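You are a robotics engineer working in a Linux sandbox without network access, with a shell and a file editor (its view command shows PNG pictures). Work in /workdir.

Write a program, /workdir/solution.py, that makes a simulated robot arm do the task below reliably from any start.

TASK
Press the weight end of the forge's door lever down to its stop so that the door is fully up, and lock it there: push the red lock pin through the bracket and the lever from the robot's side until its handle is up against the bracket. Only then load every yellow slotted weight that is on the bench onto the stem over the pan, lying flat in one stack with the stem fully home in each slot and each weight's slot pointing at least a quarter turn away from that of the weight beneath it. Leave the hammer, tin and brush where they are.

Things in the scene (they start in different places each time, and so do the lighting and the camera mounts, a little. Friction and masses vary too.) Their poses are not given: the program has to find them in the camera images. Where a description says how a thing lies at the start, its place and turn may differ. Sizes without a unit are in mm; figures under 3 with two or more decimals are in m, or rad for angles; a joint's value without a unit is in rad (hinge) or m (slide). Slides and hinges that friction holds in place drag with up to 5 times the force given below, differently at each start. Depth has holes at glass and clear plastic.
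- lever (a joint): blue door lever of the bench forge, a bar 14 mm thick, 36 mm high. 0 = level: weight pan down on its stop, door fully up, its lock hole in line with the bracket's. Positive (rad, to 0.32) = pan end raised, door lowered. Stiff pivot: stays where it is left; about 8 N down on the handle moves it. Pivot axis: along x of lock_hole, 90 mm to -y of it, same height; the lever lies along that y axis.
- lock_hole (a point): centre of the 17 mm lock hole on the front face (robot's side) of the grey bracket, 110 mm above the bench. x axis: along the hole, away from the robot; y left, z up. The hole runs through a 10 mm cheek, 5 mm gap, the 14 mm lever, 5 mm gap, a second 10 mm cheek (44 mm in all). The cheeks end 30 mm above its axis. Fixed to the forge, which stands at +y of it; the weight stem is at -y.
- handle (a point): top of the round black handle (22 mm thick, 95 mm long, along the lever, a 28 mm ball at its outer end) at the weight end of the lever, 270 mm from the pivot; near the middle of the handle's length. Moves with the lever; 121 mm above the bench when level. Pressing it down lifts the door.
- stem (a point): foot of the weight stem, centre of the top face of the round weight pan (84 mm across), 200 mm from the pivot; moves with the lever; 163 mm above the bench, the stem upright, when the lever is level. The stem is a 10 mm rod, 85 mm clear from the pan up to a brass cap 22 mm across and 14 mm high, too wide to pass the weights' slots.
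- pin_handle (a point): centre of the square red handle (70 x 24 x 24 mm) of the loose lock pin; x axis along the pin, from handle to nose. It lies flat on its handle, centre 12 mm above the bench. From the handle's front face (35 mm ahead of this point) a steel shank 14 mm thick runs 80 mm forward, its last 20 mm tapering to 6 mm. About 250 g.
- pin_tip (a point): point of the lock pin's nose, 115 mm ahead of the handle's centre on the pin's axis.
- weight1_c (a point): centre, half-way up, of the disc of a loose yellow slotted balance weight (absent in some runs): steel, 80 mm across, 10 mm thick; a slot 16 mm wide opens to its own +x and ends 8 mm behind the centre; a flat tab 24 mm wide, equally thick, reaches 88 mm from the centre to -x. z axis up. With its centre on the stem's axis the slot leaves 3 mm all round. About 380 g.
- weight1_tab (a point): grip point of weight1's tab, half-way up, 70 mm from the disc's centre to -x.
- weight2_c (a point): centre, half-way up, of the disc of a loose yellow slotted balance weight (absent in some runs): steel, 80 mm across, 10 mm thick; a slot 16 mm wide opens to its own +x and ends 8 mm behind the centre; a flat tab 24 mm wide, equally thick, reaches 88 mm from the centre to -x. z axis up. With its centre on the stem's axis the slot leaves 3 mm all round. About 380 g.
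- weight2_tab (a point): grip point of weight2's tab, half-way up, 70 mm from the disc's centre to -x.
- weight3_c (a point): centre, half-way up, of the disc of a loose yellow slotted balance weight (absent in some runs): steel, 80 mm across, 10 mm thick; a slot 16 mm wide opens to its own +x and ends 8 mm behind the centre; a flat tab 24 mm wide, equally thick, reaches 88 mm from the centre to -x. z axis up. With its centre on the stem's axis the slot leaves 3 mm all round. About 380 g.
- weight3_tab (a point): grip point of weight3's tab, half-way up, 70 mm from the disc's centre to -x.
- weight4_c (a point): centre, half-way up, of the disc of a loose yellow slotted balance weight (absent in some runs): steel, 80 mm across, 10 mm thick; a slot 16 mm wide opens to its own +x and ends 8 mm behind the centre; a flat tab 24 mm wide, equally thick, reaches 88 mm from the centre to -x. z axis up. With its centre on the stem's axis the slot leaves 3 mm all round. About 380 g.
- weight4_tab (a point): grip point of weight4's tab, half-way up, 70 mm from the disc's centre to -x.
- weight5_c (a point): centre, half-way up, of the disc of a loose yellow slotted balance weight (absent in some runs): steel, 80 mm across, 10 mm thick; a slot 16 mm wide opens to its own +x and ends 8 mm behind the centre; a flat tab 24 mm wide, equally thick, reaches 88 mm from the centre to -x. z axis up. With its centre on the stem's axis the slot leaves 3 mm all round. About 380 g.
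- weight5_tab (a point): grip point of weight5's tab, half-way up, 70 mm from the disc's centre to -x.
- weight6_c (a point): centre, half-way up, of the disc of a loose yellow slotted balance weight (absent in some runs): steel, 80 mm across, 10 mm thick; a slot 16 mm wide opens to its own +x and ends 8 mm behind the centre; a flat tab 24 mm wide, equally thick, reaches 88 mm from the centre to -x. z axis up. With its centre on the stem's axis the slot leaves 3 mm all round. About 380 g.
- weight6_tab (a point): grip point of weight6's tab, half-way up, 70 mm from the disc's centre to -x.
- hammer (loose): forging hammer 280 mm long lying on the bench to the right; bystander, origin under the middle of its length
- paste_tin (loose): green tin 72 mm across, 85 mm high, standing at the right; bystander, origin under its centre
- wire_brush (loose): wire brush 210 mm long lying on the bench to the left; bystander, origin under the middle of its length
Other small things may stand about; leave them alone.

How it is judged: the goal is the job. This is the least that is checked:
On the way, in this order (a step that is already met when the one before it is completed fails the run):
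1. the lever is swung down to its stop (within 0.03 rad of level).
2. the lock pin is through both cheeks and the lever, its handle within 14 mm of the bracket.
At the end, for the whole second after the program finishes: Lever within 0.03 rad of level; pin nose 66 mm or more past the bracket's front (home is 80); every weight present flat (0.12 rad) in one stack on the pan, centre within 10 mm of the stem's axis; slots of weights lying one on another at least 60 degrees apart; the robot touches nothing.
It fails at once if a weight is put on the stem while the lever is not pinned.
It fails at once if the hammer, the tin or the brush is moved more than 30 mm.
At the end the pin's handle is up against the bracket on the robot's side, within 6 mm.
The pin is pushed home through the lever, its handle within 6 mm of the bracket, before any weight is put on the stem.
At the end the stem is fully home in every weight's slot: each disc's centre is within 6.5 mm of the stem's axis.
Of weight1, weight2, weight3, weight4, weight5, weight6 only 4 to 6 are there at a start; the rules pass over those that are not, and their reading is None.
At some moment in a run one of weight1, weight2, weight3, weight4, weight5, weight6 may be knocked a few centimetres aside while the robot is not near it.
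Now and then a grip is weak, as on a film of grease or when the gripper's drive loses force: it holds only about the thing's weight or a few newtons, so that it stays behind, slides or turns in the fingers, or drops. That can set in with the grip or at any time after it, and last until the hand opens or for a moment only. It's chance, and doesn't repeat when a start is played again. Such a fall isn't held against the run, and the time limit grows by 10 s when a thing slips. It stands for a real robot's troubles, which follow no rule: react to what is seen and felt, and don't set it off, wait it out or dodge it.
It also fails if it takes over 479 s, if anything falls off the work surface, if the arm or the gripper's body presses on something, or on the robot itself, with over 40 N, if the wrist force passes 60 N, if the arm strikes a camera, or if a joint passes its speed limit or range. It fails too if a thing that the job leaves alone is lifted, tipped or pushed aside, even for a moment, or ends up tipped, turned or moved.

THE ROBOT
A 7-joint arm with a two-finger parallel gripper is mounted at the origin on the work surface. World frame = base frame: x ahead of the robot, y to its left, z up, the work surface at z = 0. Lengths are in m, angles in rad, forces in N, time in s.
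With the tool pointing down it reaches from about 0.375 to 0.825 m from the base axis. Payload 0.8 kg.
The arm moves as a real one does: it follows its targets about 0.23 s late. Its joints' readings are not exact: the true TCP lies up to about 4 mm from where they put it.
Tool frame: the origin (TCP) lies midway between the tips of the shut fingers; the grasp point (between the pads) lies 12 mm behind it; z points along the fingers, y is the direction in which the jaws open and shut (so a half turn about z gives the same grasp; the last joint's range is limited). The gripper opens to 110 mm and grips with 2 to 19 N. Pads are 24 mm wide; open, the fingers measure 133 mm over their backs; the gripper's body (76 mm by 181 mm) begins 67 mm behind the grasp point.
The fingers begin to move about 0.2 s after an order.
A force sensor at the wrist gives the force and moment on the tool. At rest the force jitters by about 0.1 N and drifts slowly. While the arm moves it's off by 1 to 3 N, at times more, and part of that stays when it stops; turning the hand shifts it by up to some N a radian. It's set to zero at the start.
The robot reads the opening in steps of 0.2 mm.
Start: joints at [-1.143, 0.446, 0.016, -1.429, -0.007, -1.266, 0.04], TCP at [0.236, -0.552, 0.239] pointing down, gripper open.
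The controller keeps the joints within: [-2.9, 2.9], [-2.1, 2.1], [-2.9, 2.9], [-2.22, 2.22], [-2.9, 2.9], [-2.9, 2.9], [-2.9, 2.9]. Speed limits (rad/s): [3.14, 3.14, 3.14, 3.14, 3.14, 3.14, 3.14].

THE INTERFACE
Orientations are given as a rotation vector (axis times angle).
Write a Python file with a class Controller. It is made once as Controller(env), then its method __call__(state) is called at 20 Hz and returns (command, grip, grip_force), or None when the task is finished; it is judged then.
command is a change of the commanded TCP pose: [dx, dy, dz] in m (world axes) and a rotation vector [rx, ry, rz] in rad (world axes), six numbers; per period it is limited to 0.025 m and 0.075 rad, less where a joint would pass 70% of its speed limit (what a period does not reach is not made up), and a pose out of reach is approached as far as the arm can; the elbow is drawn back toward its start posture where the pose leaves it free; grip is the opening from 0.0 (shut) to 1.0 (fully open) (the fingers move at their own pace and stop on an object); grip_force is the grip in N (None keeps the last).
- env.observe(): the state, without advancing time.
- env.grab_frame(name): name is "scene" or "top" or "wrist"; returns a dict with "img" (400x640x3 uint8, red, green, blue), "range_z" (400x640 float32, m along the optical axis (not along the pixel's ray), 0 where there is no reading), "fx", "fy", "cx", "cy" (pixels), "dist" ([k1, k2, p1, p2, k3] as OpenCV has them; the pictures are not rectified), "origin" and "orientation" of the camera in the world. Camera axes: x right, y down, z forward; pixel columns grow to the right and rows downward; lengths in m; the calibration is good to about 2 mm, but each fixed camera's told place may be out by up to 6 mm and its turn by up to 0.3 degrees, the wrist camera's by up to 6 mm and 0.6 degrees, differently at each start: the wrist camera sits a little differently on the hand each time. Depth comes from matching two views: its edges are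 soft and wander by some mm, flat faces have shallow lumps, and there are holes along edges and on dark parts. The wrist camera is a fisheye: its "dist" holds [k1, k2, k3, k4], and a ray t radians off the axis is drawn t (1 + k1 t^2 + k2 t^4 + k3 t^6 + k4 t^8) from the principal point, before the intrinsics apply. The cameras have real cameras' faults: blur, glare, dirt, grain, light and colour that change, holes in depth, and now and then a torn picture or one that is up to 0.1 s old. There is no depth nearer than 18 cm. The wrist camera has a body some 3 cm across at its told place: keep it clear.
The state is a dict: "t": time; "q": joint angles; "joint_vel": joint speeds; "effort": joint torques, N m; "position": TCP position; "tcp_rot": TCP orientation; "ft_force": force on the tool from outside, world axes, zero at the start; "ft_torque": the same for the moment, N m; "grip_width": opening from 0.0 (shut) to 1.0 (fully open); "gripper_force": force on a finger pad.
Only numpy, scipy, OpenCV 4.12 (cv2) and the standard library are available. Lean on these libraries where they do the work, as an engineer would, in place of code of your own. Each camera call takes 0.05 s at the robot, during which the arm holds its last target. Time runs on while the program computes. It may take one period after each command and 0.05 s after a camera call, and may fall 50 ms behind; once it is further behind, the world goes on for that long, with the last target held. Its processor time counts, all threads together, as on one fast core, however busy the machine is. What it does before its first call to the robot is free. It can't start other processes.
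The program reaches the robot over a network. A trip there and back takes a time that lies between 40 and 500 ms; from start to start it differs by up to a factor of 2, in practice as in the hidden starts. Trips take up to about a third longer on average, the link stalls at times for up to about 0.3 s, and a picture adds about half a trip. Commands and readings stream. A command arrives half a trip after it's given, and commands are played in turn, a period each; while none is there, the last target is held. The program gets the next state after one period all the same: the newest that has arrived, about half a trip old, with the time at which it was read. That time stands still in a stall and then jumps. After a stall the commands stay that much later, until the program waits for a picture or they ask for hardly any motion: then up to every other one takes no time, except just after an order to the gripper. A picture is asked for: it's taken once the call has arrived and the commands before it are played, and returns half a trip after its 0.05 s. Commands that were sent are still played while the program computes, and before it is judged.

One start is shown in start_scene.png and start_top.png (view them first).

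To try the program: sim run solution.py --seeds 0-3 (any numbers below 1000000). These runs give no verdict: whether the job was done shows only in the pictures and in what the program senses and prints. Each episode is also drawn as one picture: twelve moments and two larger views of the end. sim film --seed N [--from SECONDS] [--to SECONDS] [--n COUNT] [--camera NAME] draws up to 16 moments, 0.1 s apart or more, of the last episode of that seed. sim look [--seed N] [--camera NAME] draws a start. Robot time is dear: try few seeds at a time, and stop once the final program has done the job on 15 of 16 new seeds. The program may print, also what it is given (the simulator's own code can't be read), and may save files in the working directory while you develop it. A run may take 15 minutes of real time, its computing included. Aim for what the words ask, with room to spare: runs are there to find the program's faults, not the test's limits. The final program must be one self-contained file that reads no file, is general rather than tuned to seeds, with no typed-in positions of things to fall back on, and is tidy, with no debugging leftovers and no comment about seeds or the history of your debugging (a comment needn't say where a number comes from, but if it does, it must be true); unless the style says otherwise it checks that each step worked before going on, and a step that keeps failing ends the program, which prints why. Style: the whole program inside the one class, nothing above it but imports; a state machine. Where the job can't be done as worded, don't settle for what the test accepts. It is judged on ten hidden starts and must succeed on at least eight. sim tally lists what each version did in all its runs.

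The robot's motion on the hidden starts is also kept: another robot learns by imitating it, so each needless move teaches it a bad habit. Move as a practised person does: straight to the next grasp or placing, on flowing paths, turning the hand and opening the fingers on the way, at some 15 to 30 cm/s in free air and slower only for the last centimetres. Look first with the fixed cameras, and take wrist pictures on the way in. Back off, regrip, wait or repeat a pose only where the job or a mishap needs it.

View /workdir/start_scene.png

View /workdir/start_top.png

```bash
cd /workdir; ls -la; sim --help; sim run --help; sim look --help; sim film --help; nproc; python3 -c "import numpy, scipy, cv2; print(numpy.__version__, scipy.__version__, cv2.__version__)"; python3 -c "import matplotlib"
```

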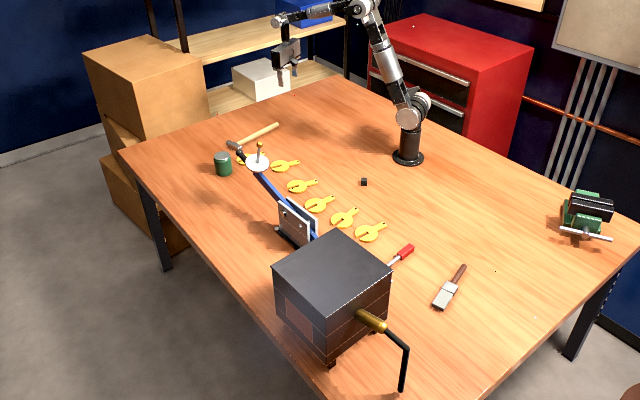

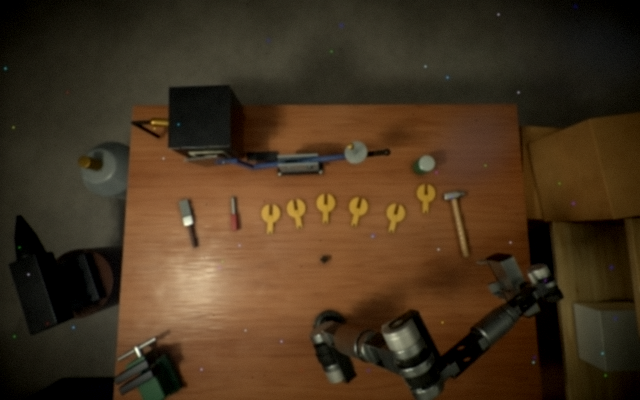

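```text
total 724
drwxr-xr-x  3 agent agent   4096 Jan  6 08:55 .
drwxr-xr-x 23 root  root    4096 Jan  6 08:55 ..
drwxr-xr-x  2 agent agent   4096 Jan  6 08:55 pics
-rw-r--r--  1 agent agent 398229 Jan  1  1970 start_scene.png
-rw-r--r--  1 agent agent 327067 Jan  1  1970 start_top.png
usage: sim [-h] {run,look,film,tally} ...

positional arguments:
  {run,look,film,tally}

options:
  -h, --help            show this help message and exit
usage: sim run [-h] [--seeds SEEDS] [--film] program

positional arguments:
  program

options:
  -h, --help     show this help message and exit
  --seeds SEEDS
  --film
usage: sim look [-h] [--seed SEED] [--camera CAMERA]

options:
  -h, --help       show this help message and exit
  --seed SEED
  --camera CAMERA
usage: sim film [-h] [--seed SEED] [--from START] [--to STOP] [--n N]
                [--camera CAMERA]

options:
  -h, --help       show this help message and exit
  --seed SEED
  --from START
  --to STOP
  --n N
  --camera CAMERA
4
2.3.5 1.16.1 4.12.0
Traceback (most recent call last):
  File "<string>", line 1, in <module>
    import matplotlib
ModuleNotFoundError: No module named 'matplotlib'
```

```bash
cd /workdir; mkdir -p d; cat > grab.py <<'E'
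import numpy as np, pickle, time, os
class Controller:
    def __init__(s, env):
        s.env=env; s.n=0
    def __call__(s, st):
        out={'st':st}
        for c in ('scene','top','wrist'):
            t0=s.env.observe()['t']
            out[c]=s.env.grab_frame(c)
            print(c,t0,s.env.observe()['t'],{k:(np.round(v,4).tolist()) for k,v in out[c].items() if k not in('img','range_z')})
        out['top2']=s.env.grab_frame('top');out['scene2']=s.env.grab_frame('scene')
        print(st)
        i=0
        while os.path.exists(f'/workdir/d/start{i}.pkl'): i+=1
        pickle.dump(out,open(f'/workdir/d/start{i}.pkl','wb'))
        return None
E
sim run grab.py --seeds 0-5; ls d pics; sim tally
```

```text
seed 0: ran (5.4 s)
  peaks (forces smoothed over 0.04 s; joint_speed as a share of its limit): {'wrist_N': 0.11, 'joint_speed': 0.0}
  printed:
    scene 0.0 0.55 {'fx': 489.59, 'fy': 489.59, 'cx': 316.41, 'cy': 177.19, 'dist': [0.0, 0.0, 0.0, 0.0, 0.0], 'origin': [1.382, 1.1754, 1.2016], 'orientation': [-0.7946, -2.4501, 1.2296]}
    top 0.55 1.3833 {'fx': 293.4667, 'fy': 293.4667, 'cx': 327.0333, 'cy': 193.5667, 'dist': [0.0, 0.0, 0.0, 0.0, 0.0], 'origin': [0.413, 0.0048, 1.2788], 'orientation': [-2.1553, 2.1709, -0.1275]}
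    wrist 1.3833 2.175 {'fx': 352.8333, 'fy': 353.7222, 'cx': 319.5, 'cy': 199.5, 'dist': [0.37, 1.0895, -2.0858, 0.9109], 'origin': [0.2532, -0.6216, 0.3897], 'orientation': [0.6123, -2.9979, -0.4062]}
    {'t': 0.0, 'q': array([-1.1428147 ,  0.44683115,  0.01569321, -1.43008361, -0.00682227,
           -1.26622804,  0.040428  ]), 'joint_vel': array([-7.71859323e-04, -5.61046157e-04, -3.98426866e-04, -4.73237026e-05,
            4.44800674e-04,  1.14117579e-03,  7.40493237e-04]), 'effort': array([-5.08608143e-03, -2.10062614e+01, -5.52263089e-01,  8.92497741e+00,
           -3.35456301e-01, -2.28466761e-02,  4.80614397e-03]), 'position': array([ 0.23568676, -0.55139188,  0.23777297]), 'tcp_rot': array([-2.62091127e+00,  1.73034361e+00,  1.78591711e-03]), 'ft_force': array([0., 0., 0.]), 'ft_torque': array([-0.00144696, -0.00093594, -0.00217645]), 'gripper_force': 0.0, 'grip_width': 1.0002913328477787}
seed 1: ran (5.22 s)
  peaks (forces smoothed over 0.04 s; joint_speed as a share of its limit): {'wrist_N': 0.11, 'joint_speed': 0.0}
  printed:
    scene 0.0 0.5417 {'fx': 489.59, 'fy': 489.59, 'cx': 316.41, 'cy': 177.19, 'dist': [0.0, 0.0, 0.0, 0.0, 0.0], 'origin': [1.3848, 1.154, 1.1633], 'orientation': [-0.8081, -2.4384, 1.2332]}
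    top 0.5417 1.2 {'fx': 293.4667, 'fy': 293.4667, 'cx': 327.0333, 'cy': 193.5667, 'dist': [0.0, 0.0, 0.0, 0.0, 0.0], 'origin': [0.3955, 0.0153, 1.2999], 'orientation': [-2.1342, 2.1778, -0.1324]}
    wrist 1.2 1.925 {'fx': 352.8333, 'fy': 353.7222, 'cx': 319.5, 'cy': 199.5, 'dist': [0.37, 1.0895, -2.0858, 0.9109], 'origin': [0.2532, -0.6216, 0.3897], 'orientation': [0.6123, -2.9979, -0.4062]}
    {'t': 0.0, 'q': array([-1.14279687,  0.44684749,  0.01566835, -1.43010135, -0.00681724,
           -1.26618089,  0.04039277]), 'joint_vel': array([-0.00065518, -0.00026472,  0.00112391,  0.00064296,  0.00054496,
            0.00053551,  0.00096909]), 'effort': array([-4.37813939e-03, -2.10009937e+01, -5.49730685e-01,  8.93124809e+00,
           -3.30763847e-01, -2.08234868e-02,  4.72366500e-03]), 'position': array([ 0.23568774, -0.55139673,  0.23775681]), 'tcp_rot': array([-2.62094613e+00,  1.73031163e+00,  1.77312719e-03]), 'ft_force': array([0., 0., 0.]), 'ft_torque': array([ 0.00214774, -0.00491394,  0.00145384]), 'gripper_force': 0.0, 'grip_width': 1.0002913328477787}
seed 2: ran (4.13 s)
  peaks (forces smoothed over 0.04 s; joint_speed as a share of its limit): {'wrist_N': 0.11, 'joint_speed': 0.0}
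  printed:
    scene 0.0 0.35 {'fx': 489.59, 'fy': 489.59, 'cx': 316.41, 'cy': 177.19, 'dist': [0.0, 0.0, 0.0, 0.0, 0.0], 'origin': [1.4013, 1.1816, 1.1874], 'orientation': [-0.8315, -2.4457, 1.254]}
    top 0.35 0.95 {'fx': 293.4667, 'fy': 293.4667, 'cx': 327.0333, 'cy': 193.5667, 'dist': [0.0, 0.0, 0.0, 0.0, 0.0], 'origin': [0.4069, 0.0323, 1.3052], 'orientation': [-2.1889, 2.1539, -0.1582]}
    wrist 0.95 1.475 {'fx': 352.8333, 'fy': 353.7222, 'cx': 319.5, 'cy': 199.5, 'dist': [0.37, 1.0895, -2.0858, 0.9109], 'origin': [0.2532, -0.6216, 0.3897], 'orientation': [0.6123, -2.9979, -0.4062]}
    {'t': 0.0, 'q': array([-1.14277288,  0.4468481 ,  0.01567981, -1.43008527, -0.00683663,
           -1.26616659,  0.04040465]), 'joint_vel': array([ 5.23462405e-04,  5.36431914e-05,  7.40576452e-04, -6.29032948e-04,
            4.46459929e-04,  1.28372922e-04,  7.22443239e-04]), 'effort': array([-5.18111385e-03, -2.10058289e+01, -5.57603770e-01,  8.92491995e+00,
           -3.34013142e-01, -2.24891607e-02, -8.91772478e-04]), 'position': array([ 0.23570676, -0.55140152,  0.23776306]), 'tcp_rot': array([-2.62099311e+00,  1.73028963e+00,  1.74405492e-03]), 'ft_force': array([0., 0., 0.]), 'ft_torque': array([ 0.0005409 ,  0.00282192, -0.00153692]), 'gripper_force': 0.0, 'grip_width': 1.0002913328477787}
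seed 3: ran (3.98 s)
  peaks (forces smoothed over 0.04 s; joint_speed as a share of its limit): {'wrist_N': 0.11, 'joint_speed': 0.0}
  printed:
    scene 0.0 0.3833 {'fx': 489.59, 'fy': 489.59, 'cx': 316.41, 'cy': 177.19, 'dist': [0.0, 0.0, 0.0, 0.0, 0.0], 'origin': [1.4005, 1.1661, 1.1887], 'orientation': [-0.8132, -2.4467, 1.2442]}
    top 0.3833 0.8667 {'fx': 293.4667, 'fy': 293.4667, 'cx': 327.0333, 'cy': 193.5667, 'dist': [0.0, 0.0, 0.0, 0.0, 0.0], 'origin': [0.42, 0.0155, 1.3061], 'orientation': [-2.1959, 2.146, -0.0877]}
    wrist 0.8667 1.4833 {'fx': 352.8333, 'fy': 353.7222, 'cx': 319.5, 'cy': 199.5, 'dist': [0.37, 1.0895, -2.0858, 0.9109], 'origin': [0.2532, -0.6216, 0.3897], 'orientation': [0.6123, -2.9979, -0.4062]}
    {'t': 0.0, 'q': array([-1.14279017,  0.44684489,  0.01566201, -1.4300873 , -0.00679325,
           -1.26619029,  0.04041027]), 'joint_vel': array([ 1.06958824e-04,  2.11122331e-04,  1.04932622e-04, -4.43251896e-04,
            5.98831304e-05, -5.55656025e-04,  6.18388246e-04]), 'effort': array([ 1.67036711e-04, -2.10035793e+01, -5.54853530e-01,  8.92010916e+00,
           -3.34150094e-01, -1.94316200e-02,  5.82306926e-03]), 'position': array([ 0.2356953 , -0.55139589,  0.23776336]), 'tcp_rot': array([-2.62091432e+00,  1.73033545e+00,  1.74714742e-03]), 'ft_force': array([0., 0., 0.]), 'ft_torque': array([-0.00142942, -0.00198715, -0.00303869]), 'gripper_force': 0.0, 'grip_width': 1.0002913328477787}
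seed 4: ran (4.32 s)
  peaks (forces smoothed over 0.04 s; joint_speed as a share of its limit): {'wrist_N': 0.11, 'joint_speed': 0.0}
  printed:
    scene 0.0 0.45 {'fx': 489.59, 'fy': 489.59, 'cx': 316.41, 'cy': 177.19, 'dist': [0.0, 0.0, 0.0, 0.0, 0.0], 'origin': [1.3981, 1.1912, 1.1883], 'orientation': [-0.8252, -2.4287, 1.2499]}
    top 0.45 1.1 {'fx': 293.4667, 'fy': 293.4667, 'cx': 327.0333, 'cy': 193.5667, 'dist': [0.0, 0.0, 0.0, 0.0, 0.0], 'origin': [0.3966, 0.0022, 1.3033], 'orientation': [-2.1603, 2.1366, -0.1208]}
    wrist 1.1 1.6583 {'fx': 352.8333, 'fy': 353.7222, 'cx': 319.5, 'cy': 199.5, 'dist': [0.37, 1.0895, -2.0858, 0.9109], 'origin': [0.2532, -0.6216, 0.3897], 'orientation': [0.6123, -2.9979, -0.4062]}
    {'t': 0.0, 'q': array([-1.14279267,  0.44684824,  0.01567478, -1.430073  , -0.00681352,
           -1.2661915 ,  0.04037159]), 'joint_vel': array([-0.00020464, -0.00058492, -0.00010392,  0.00014086,  0.00036591,
           -0.00022999,  0.00061632]), 'effort': array([-3.29068632e-03, -2.10100921e+01, -5.56778541e-01,  8.92588600e+00,
           -3.36546464e-01, -1.55542605e-02, -2.16788693e-03]), 'position': array([ 0.23569794, -0.55140213,  0.23776725]), 'tcp_rot': array([-2.62097485e+00,  1.73027437e+00,  1.74512432e-03]), 'ft_force': array([0., 0., 0.]), 'ft_torque': array([ 0.00564412, -0.00405384,  0.00606114]), 'gripper_force': 0.0, 'grip_width': 1.0002913328477787}
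seed 5: ran (4.34 s)
  peaks (forces smoothed over 0.04 s; joint_speed as a share of its limit): {'wrist_N': 0.11, 'joint_speed': 0.0}
  printed:
    scene 0.0 0.5083 {'fx': 489.59, 'fy': 489.59, 'cx': 316.41, 'cy': 177.19, 'dist': [0.0, 0.0, 0.0, 0.0, 0.0], 'origin': [1.3883, 1.1632, 1.1875], 'orientation': [-0.758, -2.4519, 1.2411]}
    top 0.5083 1.125 {'fx': 293.4667, 'fy': 293.4667, 'cx': 327.0333, 'cy': 193.5667, 'dist': [0.0, 0.0, 0.0, 0.0, 0.0], 'origin': [0.4054, 0.0272, 1.2909], 'orientation': [-2.1562, 2.1893, -0.1401]}
    wrist 1.125 1.675 {'fx': 352.8333, 'fy': 353.7222, 'cx': 319.5, 'cy': 199.5, 'dist': [0.37, 1.0895, -2.0858, 0.9109], 'origin': [0.2532, -0.6216, 0.3897], 'orientation': [0.6123, -2.9979, -0.4062]}
    {'t': 0.0, 'q': array([-1.14278882,  0.44682934,  0.01567015, -1.43011448, -0.00681013,
           -1.2662139 ,  0.04036619]), 'joint_vel': array([-3.65307335e-04, -9.37887563e-04,  5.05038370e-04, -5.97623398e-05,
            4.11596452e-04, -1.07652138e-03,  1.53695492e-04]), 'effort': array([-1.09351637e-03, -2.10113715e+01, -5.51950554e-01,  8.91768444e+00,
           -3.37497044e-01, -2.37974006e-02,  6.95583762e-03]), 'position': array([ 0.2356884 , -0.55137997,  0.23776221]), 'tcp_rot': array([-2.62095844e+00,  1.73025539e+00,  1.80479484e-03]), 'ft_force': array([0., 0., 0.]), 'ft_torque': array([-0.00047699,  0.00127676,  0.00204666]), 'gripper_force': 0.0, 'grip_width': 1.0002913328477787}
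6 run
d:
start0.pkl
start1.pkl
start2.pkl
start3.pkl
start4.pkl
start5.pkl

pics:
version 1, grab.py: 6 runs, on seeds 0-5; peak wrist force 0 N, highest fall 0 mm, largest shift of a thing to be left alone 0 mm
The program as it stands hasn't run.
```

```bash
cd /workdir; cat > v.py <<'E'
import numpy as np, pickle, cv2
from scipy.spatial.transform import Rotation as Rot
def rays(f):
    u,v=np.meshgrid(np.arange(640),np.arange(400))
    p=np.stack([u,v],-1).reshape(-1,1,2).astype(np.float64)
    K=np.array([[f['fx'],0,f['cx']],[0,f['fy'],f['cy']],[0,0,1]])
    if len(f['dist'])==4: n=cv2.fisheye.undistortPoints(p,K,np.array(f['dist'],float))
    else: n=cv2.undistortPoints(p,K,np.array(f['dist'],float))
    return np.concatenate([n.reshape(400,640,2),np.ones((400,640,1))],-1)
def cloud(f):
    return (rays(f)*f['range_z'][...,None])@Rot.from_rotvec(f['orientation']).as_matrix().T+f['origin']
def proj(f,P):
    P=np.asarray(P,float); sh=P.shape[:-1]
    c=(P.reshape(-1,3)-f['origin'])@Rot.from_rotvec(f['orientation']).as_matrix()
    x=c[:,:2]/c[:,2:]
    if len(f['dist'])==4:
        r=np.linalg.norm(c[:,:2],axis=1); t=np.arctan2(r,c[:,2]); k=f['dist']
        x=c[:,:2]*(t*(1+k[0]*t**2+k[1]*t**4+k[2]*t**6+k[3]*t**8)/np.maximum(r,1e-9))[:,None]
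    return (x*[f['fx'],f['fy']]+[f['cx'],f['cy']]).reshape(sh+(2,))
def hm(f,lo=-.02,hi=.3):
    z=cloud(f)[...,2]
    im=cv2.applyColorMap(np.clip((z-lo)/(hi-lo)*255,0,255).astype(np.uint8),cv2.COLORMAP_TURBO); im[f['range_z']==0]=0
    return im
def bgr(f): return f['img'][...,::-1].copy()
def up(a,k): return cv2.resize(a,None,fx=k,fy=k,interpolation=cv2.INTER_CUBIC)
def L(n): return pickle.load(open(f'/workdir/d/{n}.pkl','rb'))
E
python3 -c "
from v import *
D=[L(f'start{i}') for i in range(6)]
cv2.imwrite('a.png',np.vstack([np.hstack([up(bgr(D[i+j]['top'])[70:290,130:500],2.4) for j in (0,1)]) for i in (0,2,4)]))
cv2.imwrite('b.png',np.vstack([np.hstack([up(bgr(D[i+j]['scene'])[100:320,150:520],2.4) for j in (0,1)]) for i in (0,2,4)]))
d=D[0]
cv2.imwrite('c.png',np.vstack([np.hstack([bgr(d[c]),hm(d[c])]) for c in ('scene','top','wrist')]))
"
```

View /workdir/a.png

View /workdir/b.png

View /workdir/c.png

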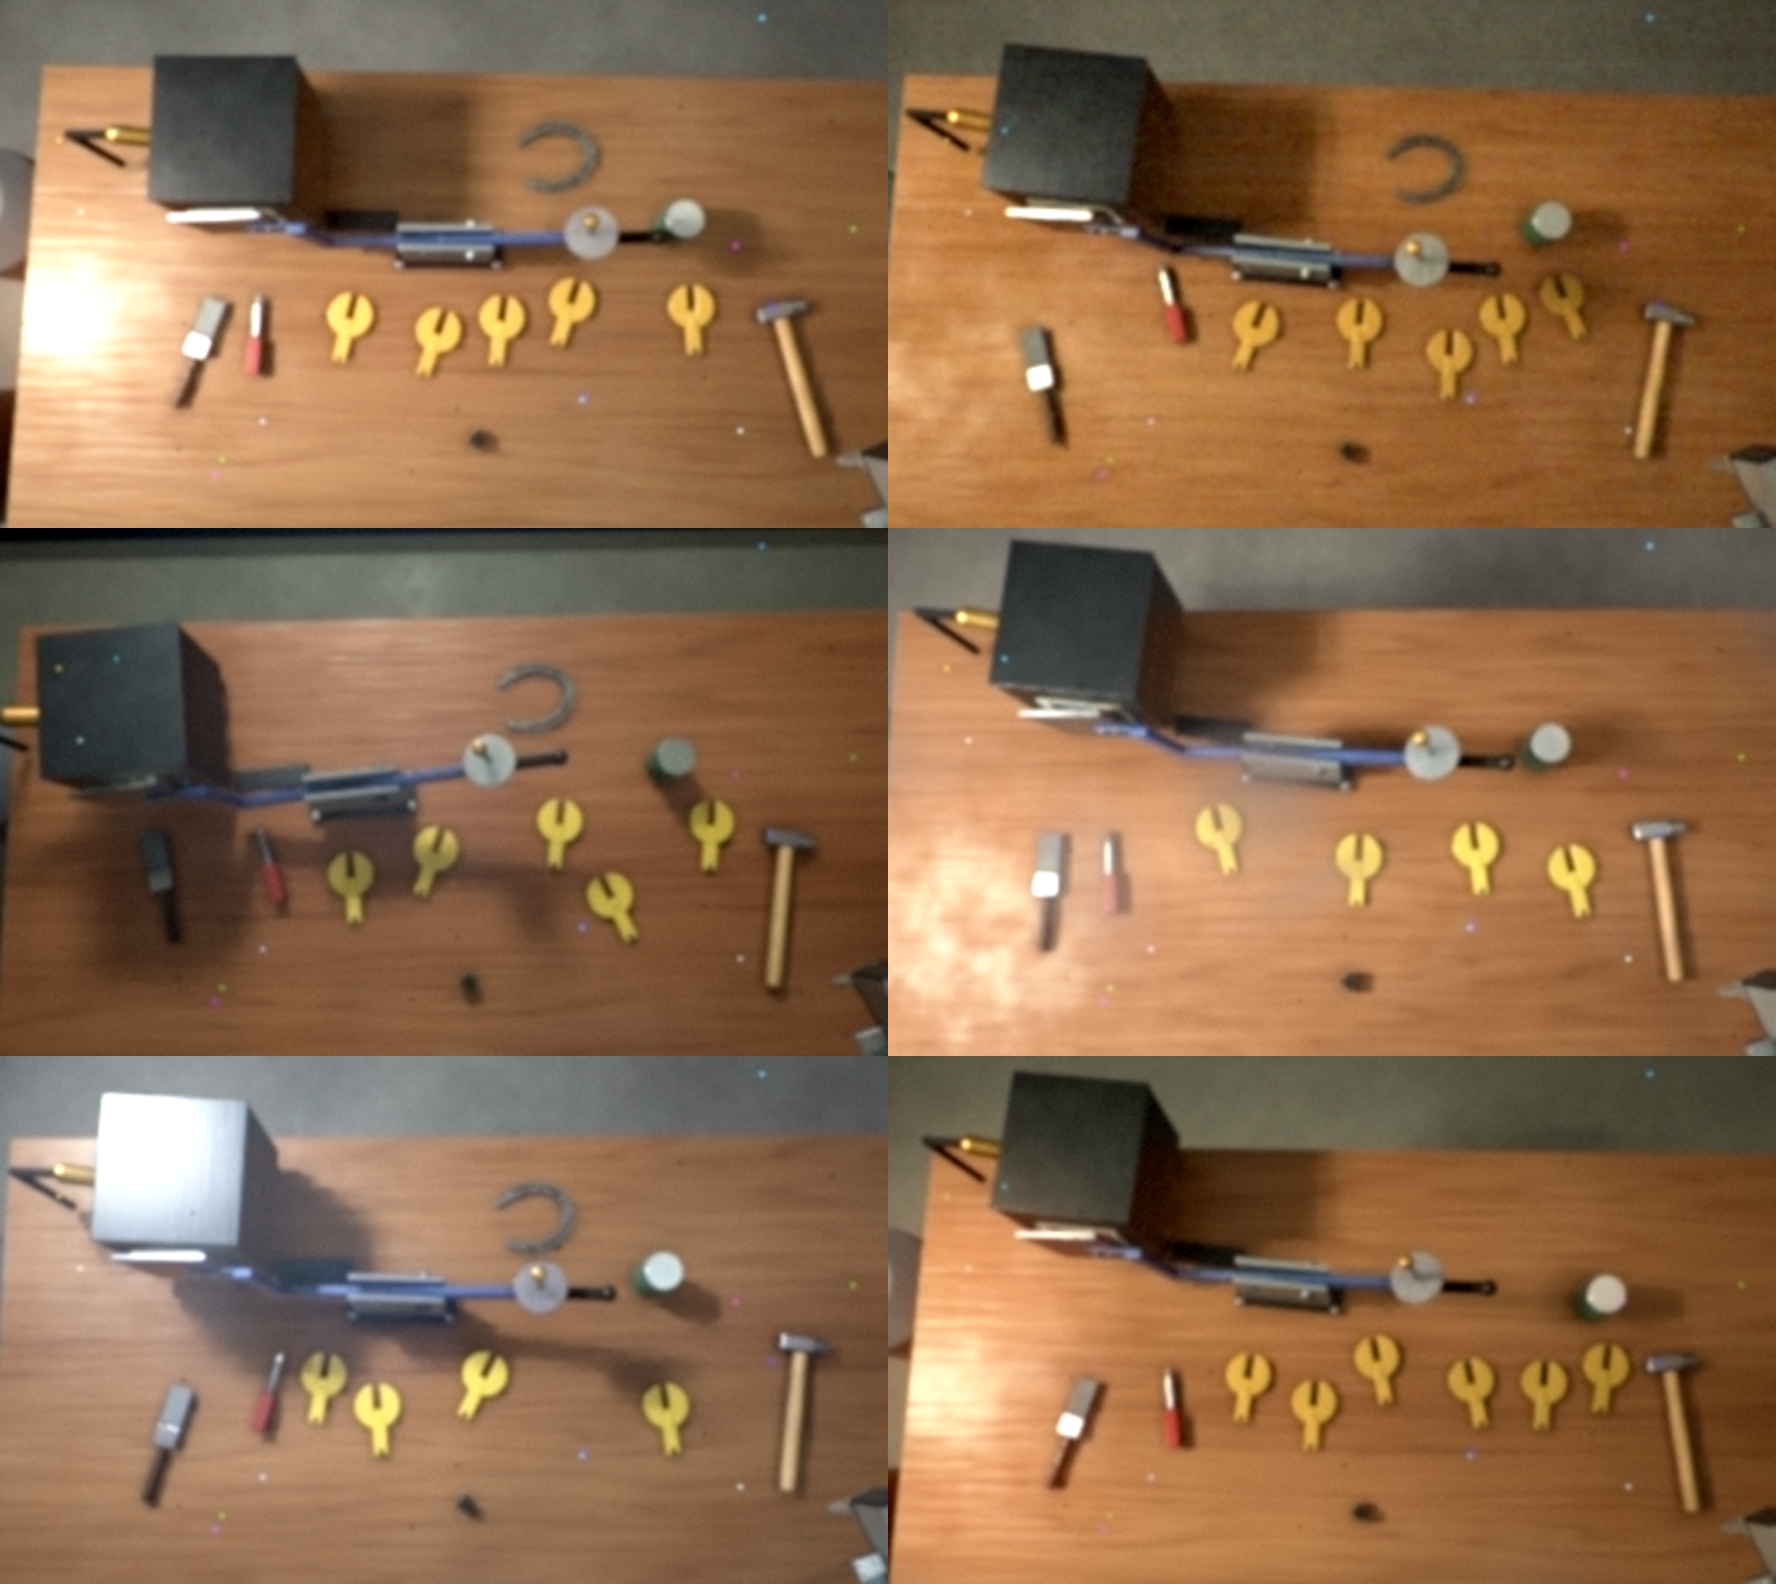

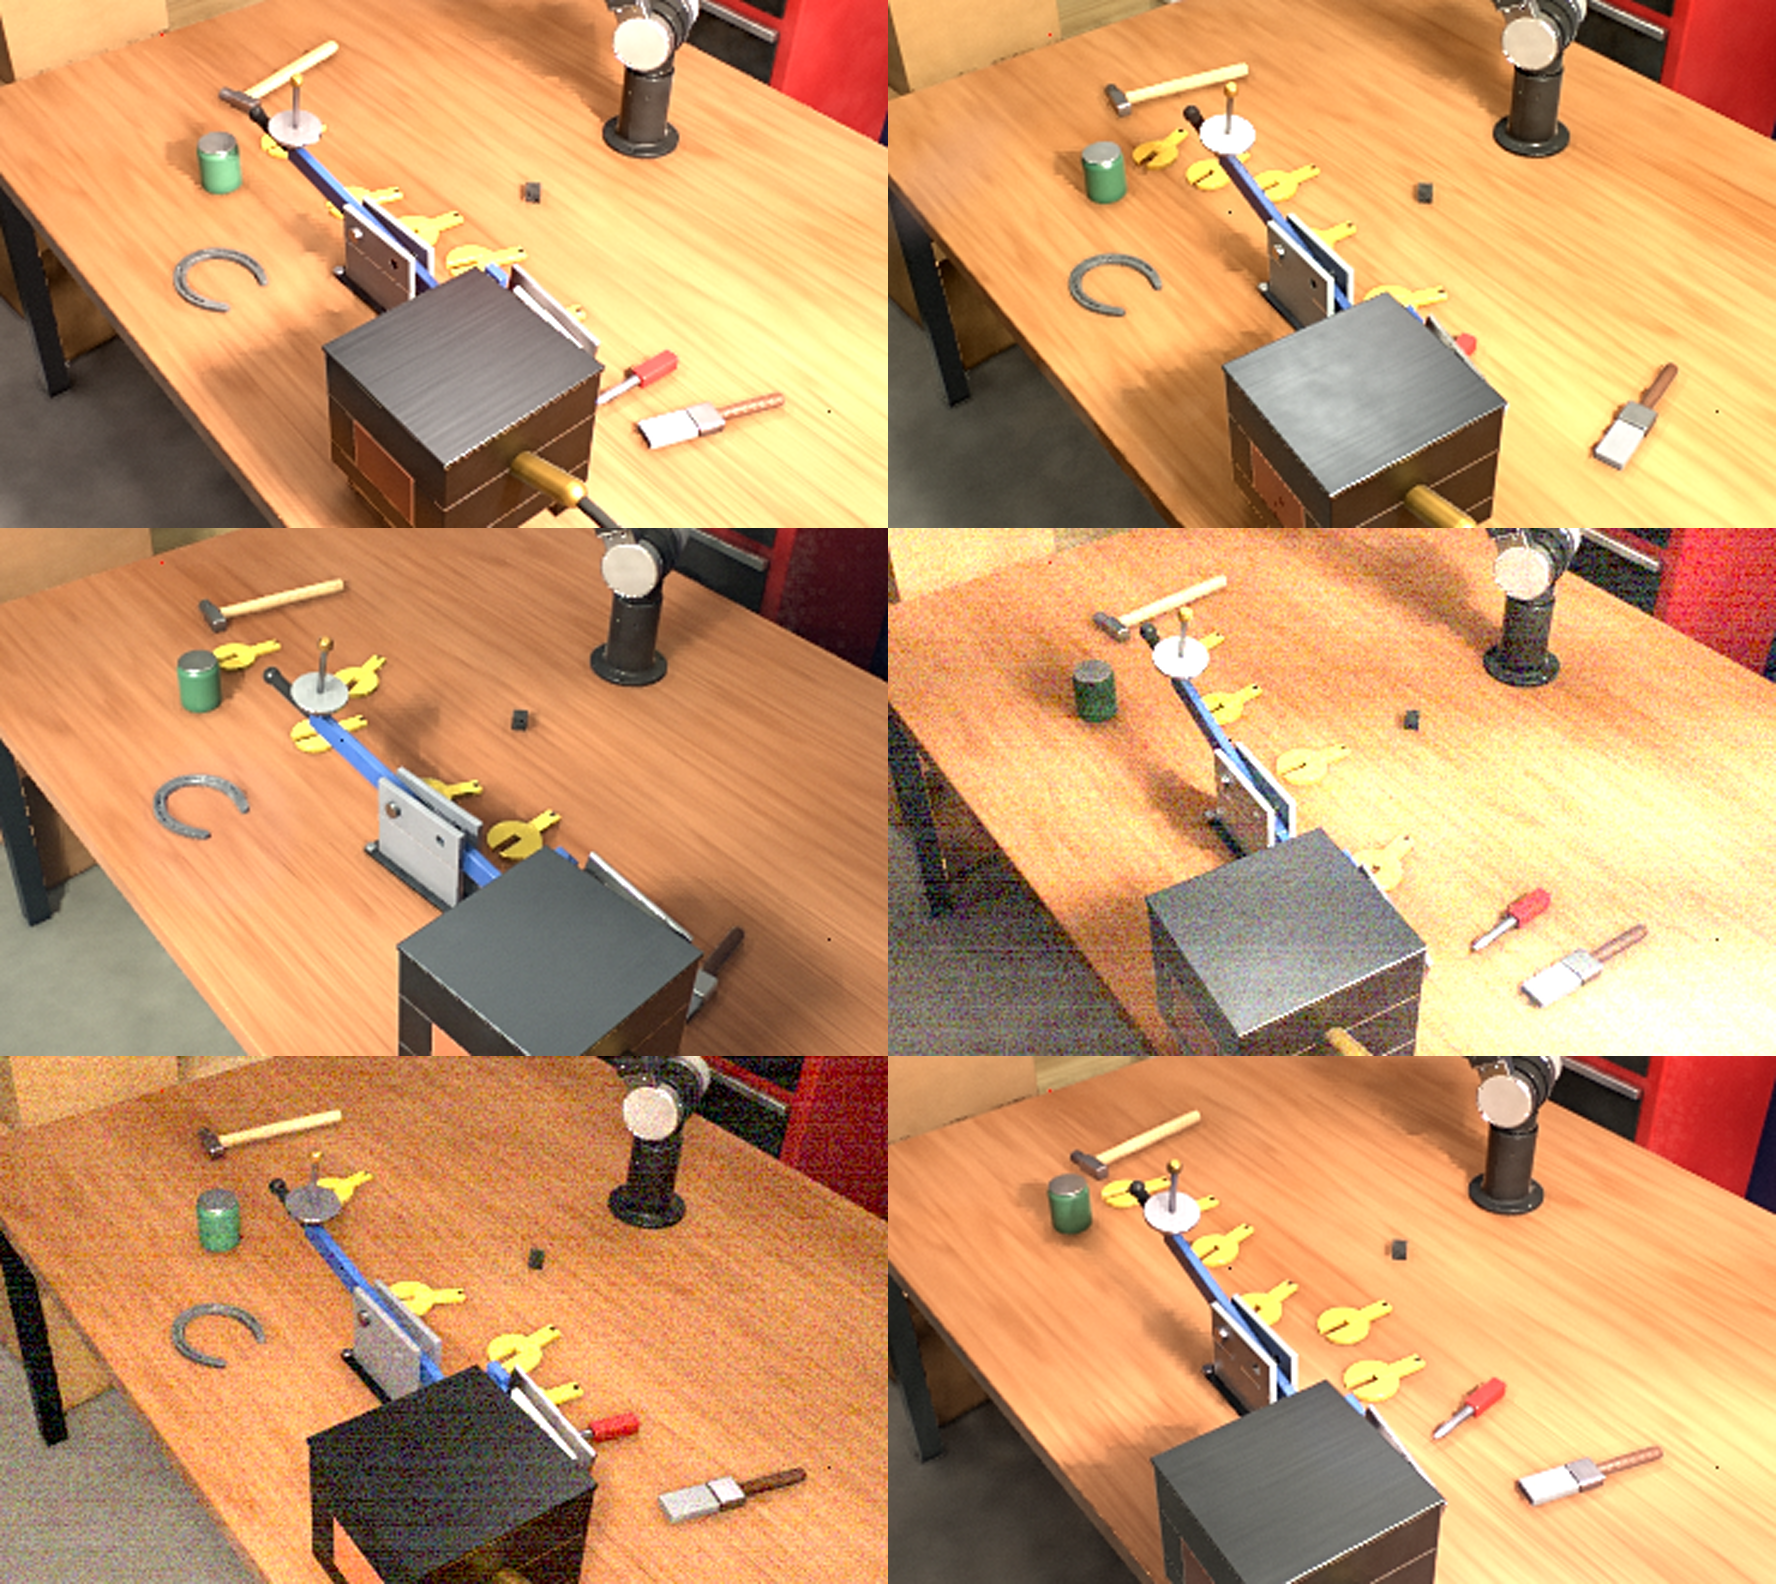

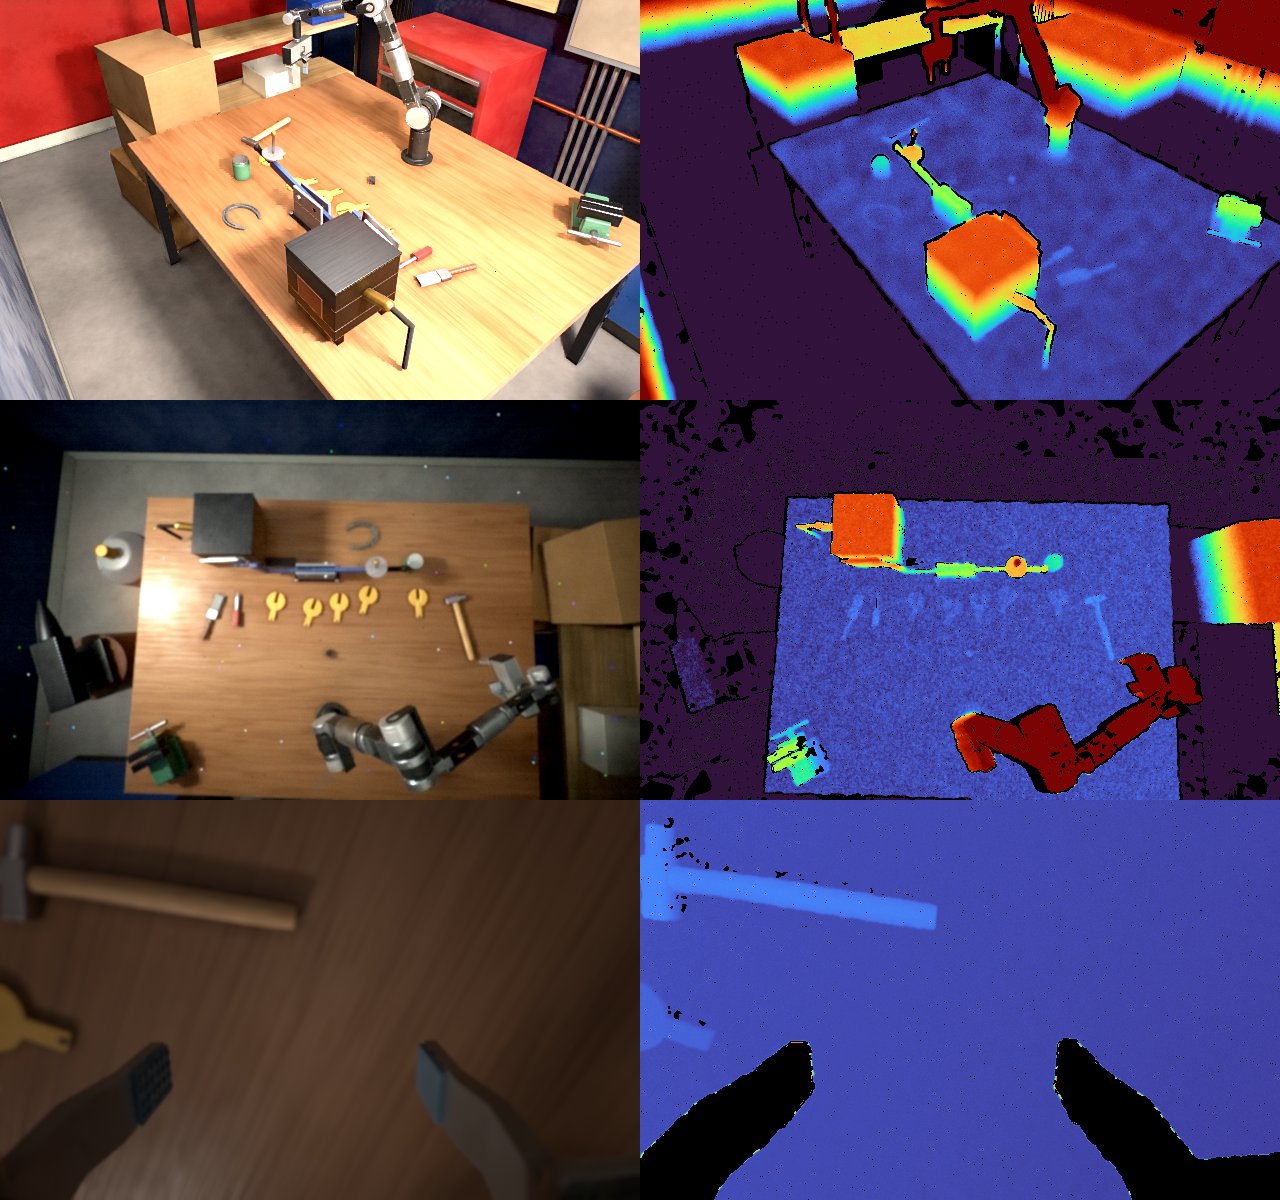

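```bash
cd /workdir; python3 -c "
from v import *
np.set_printoptions(precision=4,suppress=True)
D=[L(f'start{i}') for i in range(6)]
d=D[0]; R=Rot.from_rotvec(d['st']['tcp_rot']).as_matrix(); print(R)
f=d['wrist']; print(R.T@(f['origin']-d['st']['position'])); print(R.T@Rot.from_rotvec(f['orientation']).as_matrix())
print(rays(f)[[0,0,200,200,399],[0,320,0,320,320]])
rows=[]
for d in D:
  f=d['top']
  X,Y=np.meshgrid(np.arange(0.95,0.3,-.001),np.arange(.65,-.55,-.001),indexing='ij')
  im=np.zeros(X.shape+(3,),np.uint8)
  for c in ('top','top2'):
    P=cloud(d[c]); m=d[c]['range_z']>0
    P=P[m]; col=bgr(d[c])[m]; o=np.argsort(P[:,2])
    for p,k in zip(P[o],col[o]):
      if p[2]>-.03: cv2.circle(im,(int((.65-p[1])*1000),int((.95-p[0])*1000)),2,k.tolist(),-1)
  for x in np.arange(.3,.95,.1): cv2.line(im,(0,int((.95-x)*1000)),(1200,int((.95-x)*1000)),(255,255,255)); cv2.putText(im,'%.1f'%x,(0,int((.95-x)*1000)),0,.6,(0,255,0))
  for y in np.arange(-.5,.65,.1): cv2.line(im,(int((.65-y)*1000),0),(int((.65-y)*1000),650),(255,255,255)); cv2.putText(im,'%.1f'%y,(int((.65-y)*1000),20),0,.6,(0,255,0))
  rows.append(im)
  for c in ('top','scene','wrist'):
    P=cloud(d[c]).reshape(-1,3); m=(abs(P[:,2])<.012)&(P[:,0]>0.1)&(P[:,0]<.85)&(abs(P[:,1])<.7)
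    A=np.c_[P[m,:2],np.ones(m.sum())]; w=np.linalg.lstsq(A,P[m,2],rcond=None)[0]; print(c,w,np.std(A@w-P[m,2]).round(4),end=' | ')
  print()
cv2.imwrite('a.png',cv2.resize(np.vstack([np.hstack(rows[i:i+2]) for i in (0,2,4)]),None,fx=.8,fy=.8,interpolation=cv2.INTER_AREA))
"
```

View /workdir/a.png

```text
[[ 0.3929 -0.9196 -0.0004]
 [-0.9196 -0.3929  0.0015]
 [-0.0015 -0.0002 -1.    ]]
[ 0.0712  0.0114 -0.152 ]
[[-0.0007 -0.9643 -0.2649]
 [ 1.     -0.001   0.0012]
 [-0.0014 -0.2649  0.9643]]
[[-0.9175 -0.5715  1.    ]
 [ 0.0014 -0.5447  1.    ]
 [-0.8754  0.0014  1.    ]
 [ 0.0014  0.0014  1.    ]
 [ 0.0014  0.5447  1.    ]]
top [-0.0005 -0.0023  0.0051] 0.0041 | scene [ 0.0024 -0.0015  0.0003] 0.004 | wrist [0.0085 0.0003 0.0025] 0.0009 | 
top [0.0021 0.0004 0.004 ] 0.0041 | scene [ 0.0012  0.0021 -0.0064] 0.0041 | wrist [ 0.0032 -0.0046 -0.0026] 0.0016 | 
top [-0.0006  0.0044 -0.0004] 0.0048 | scene [ 0.0004  0.0006 -0.0069] 0.004 | wrist [ 0.0067 -0.0008  0.0011] 0.0009 | 
top [-0.0006  0.0013  0.0035] 0.0044 | scene [-0.004   0.0039  0.0056] 0.0037 | wrist [ 0.0125  0.0012 -0.0003] 0.001 | 
top [ 0.0009  0.0005 -0.0054] 0.0044 | scene [-0.     -0.0016  0.0036] 0.0038 | wrist [ 0.0068 -0.0023 -0.0043] 0.0019 | 
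top [ 0.0002  0.0001 -0.0049] 0.0046 | scene [-0.0016  0.0012  0.0061] 0.0034 | wrist [ 0.0101  0.0019 -0.0038] 0.002 |
```

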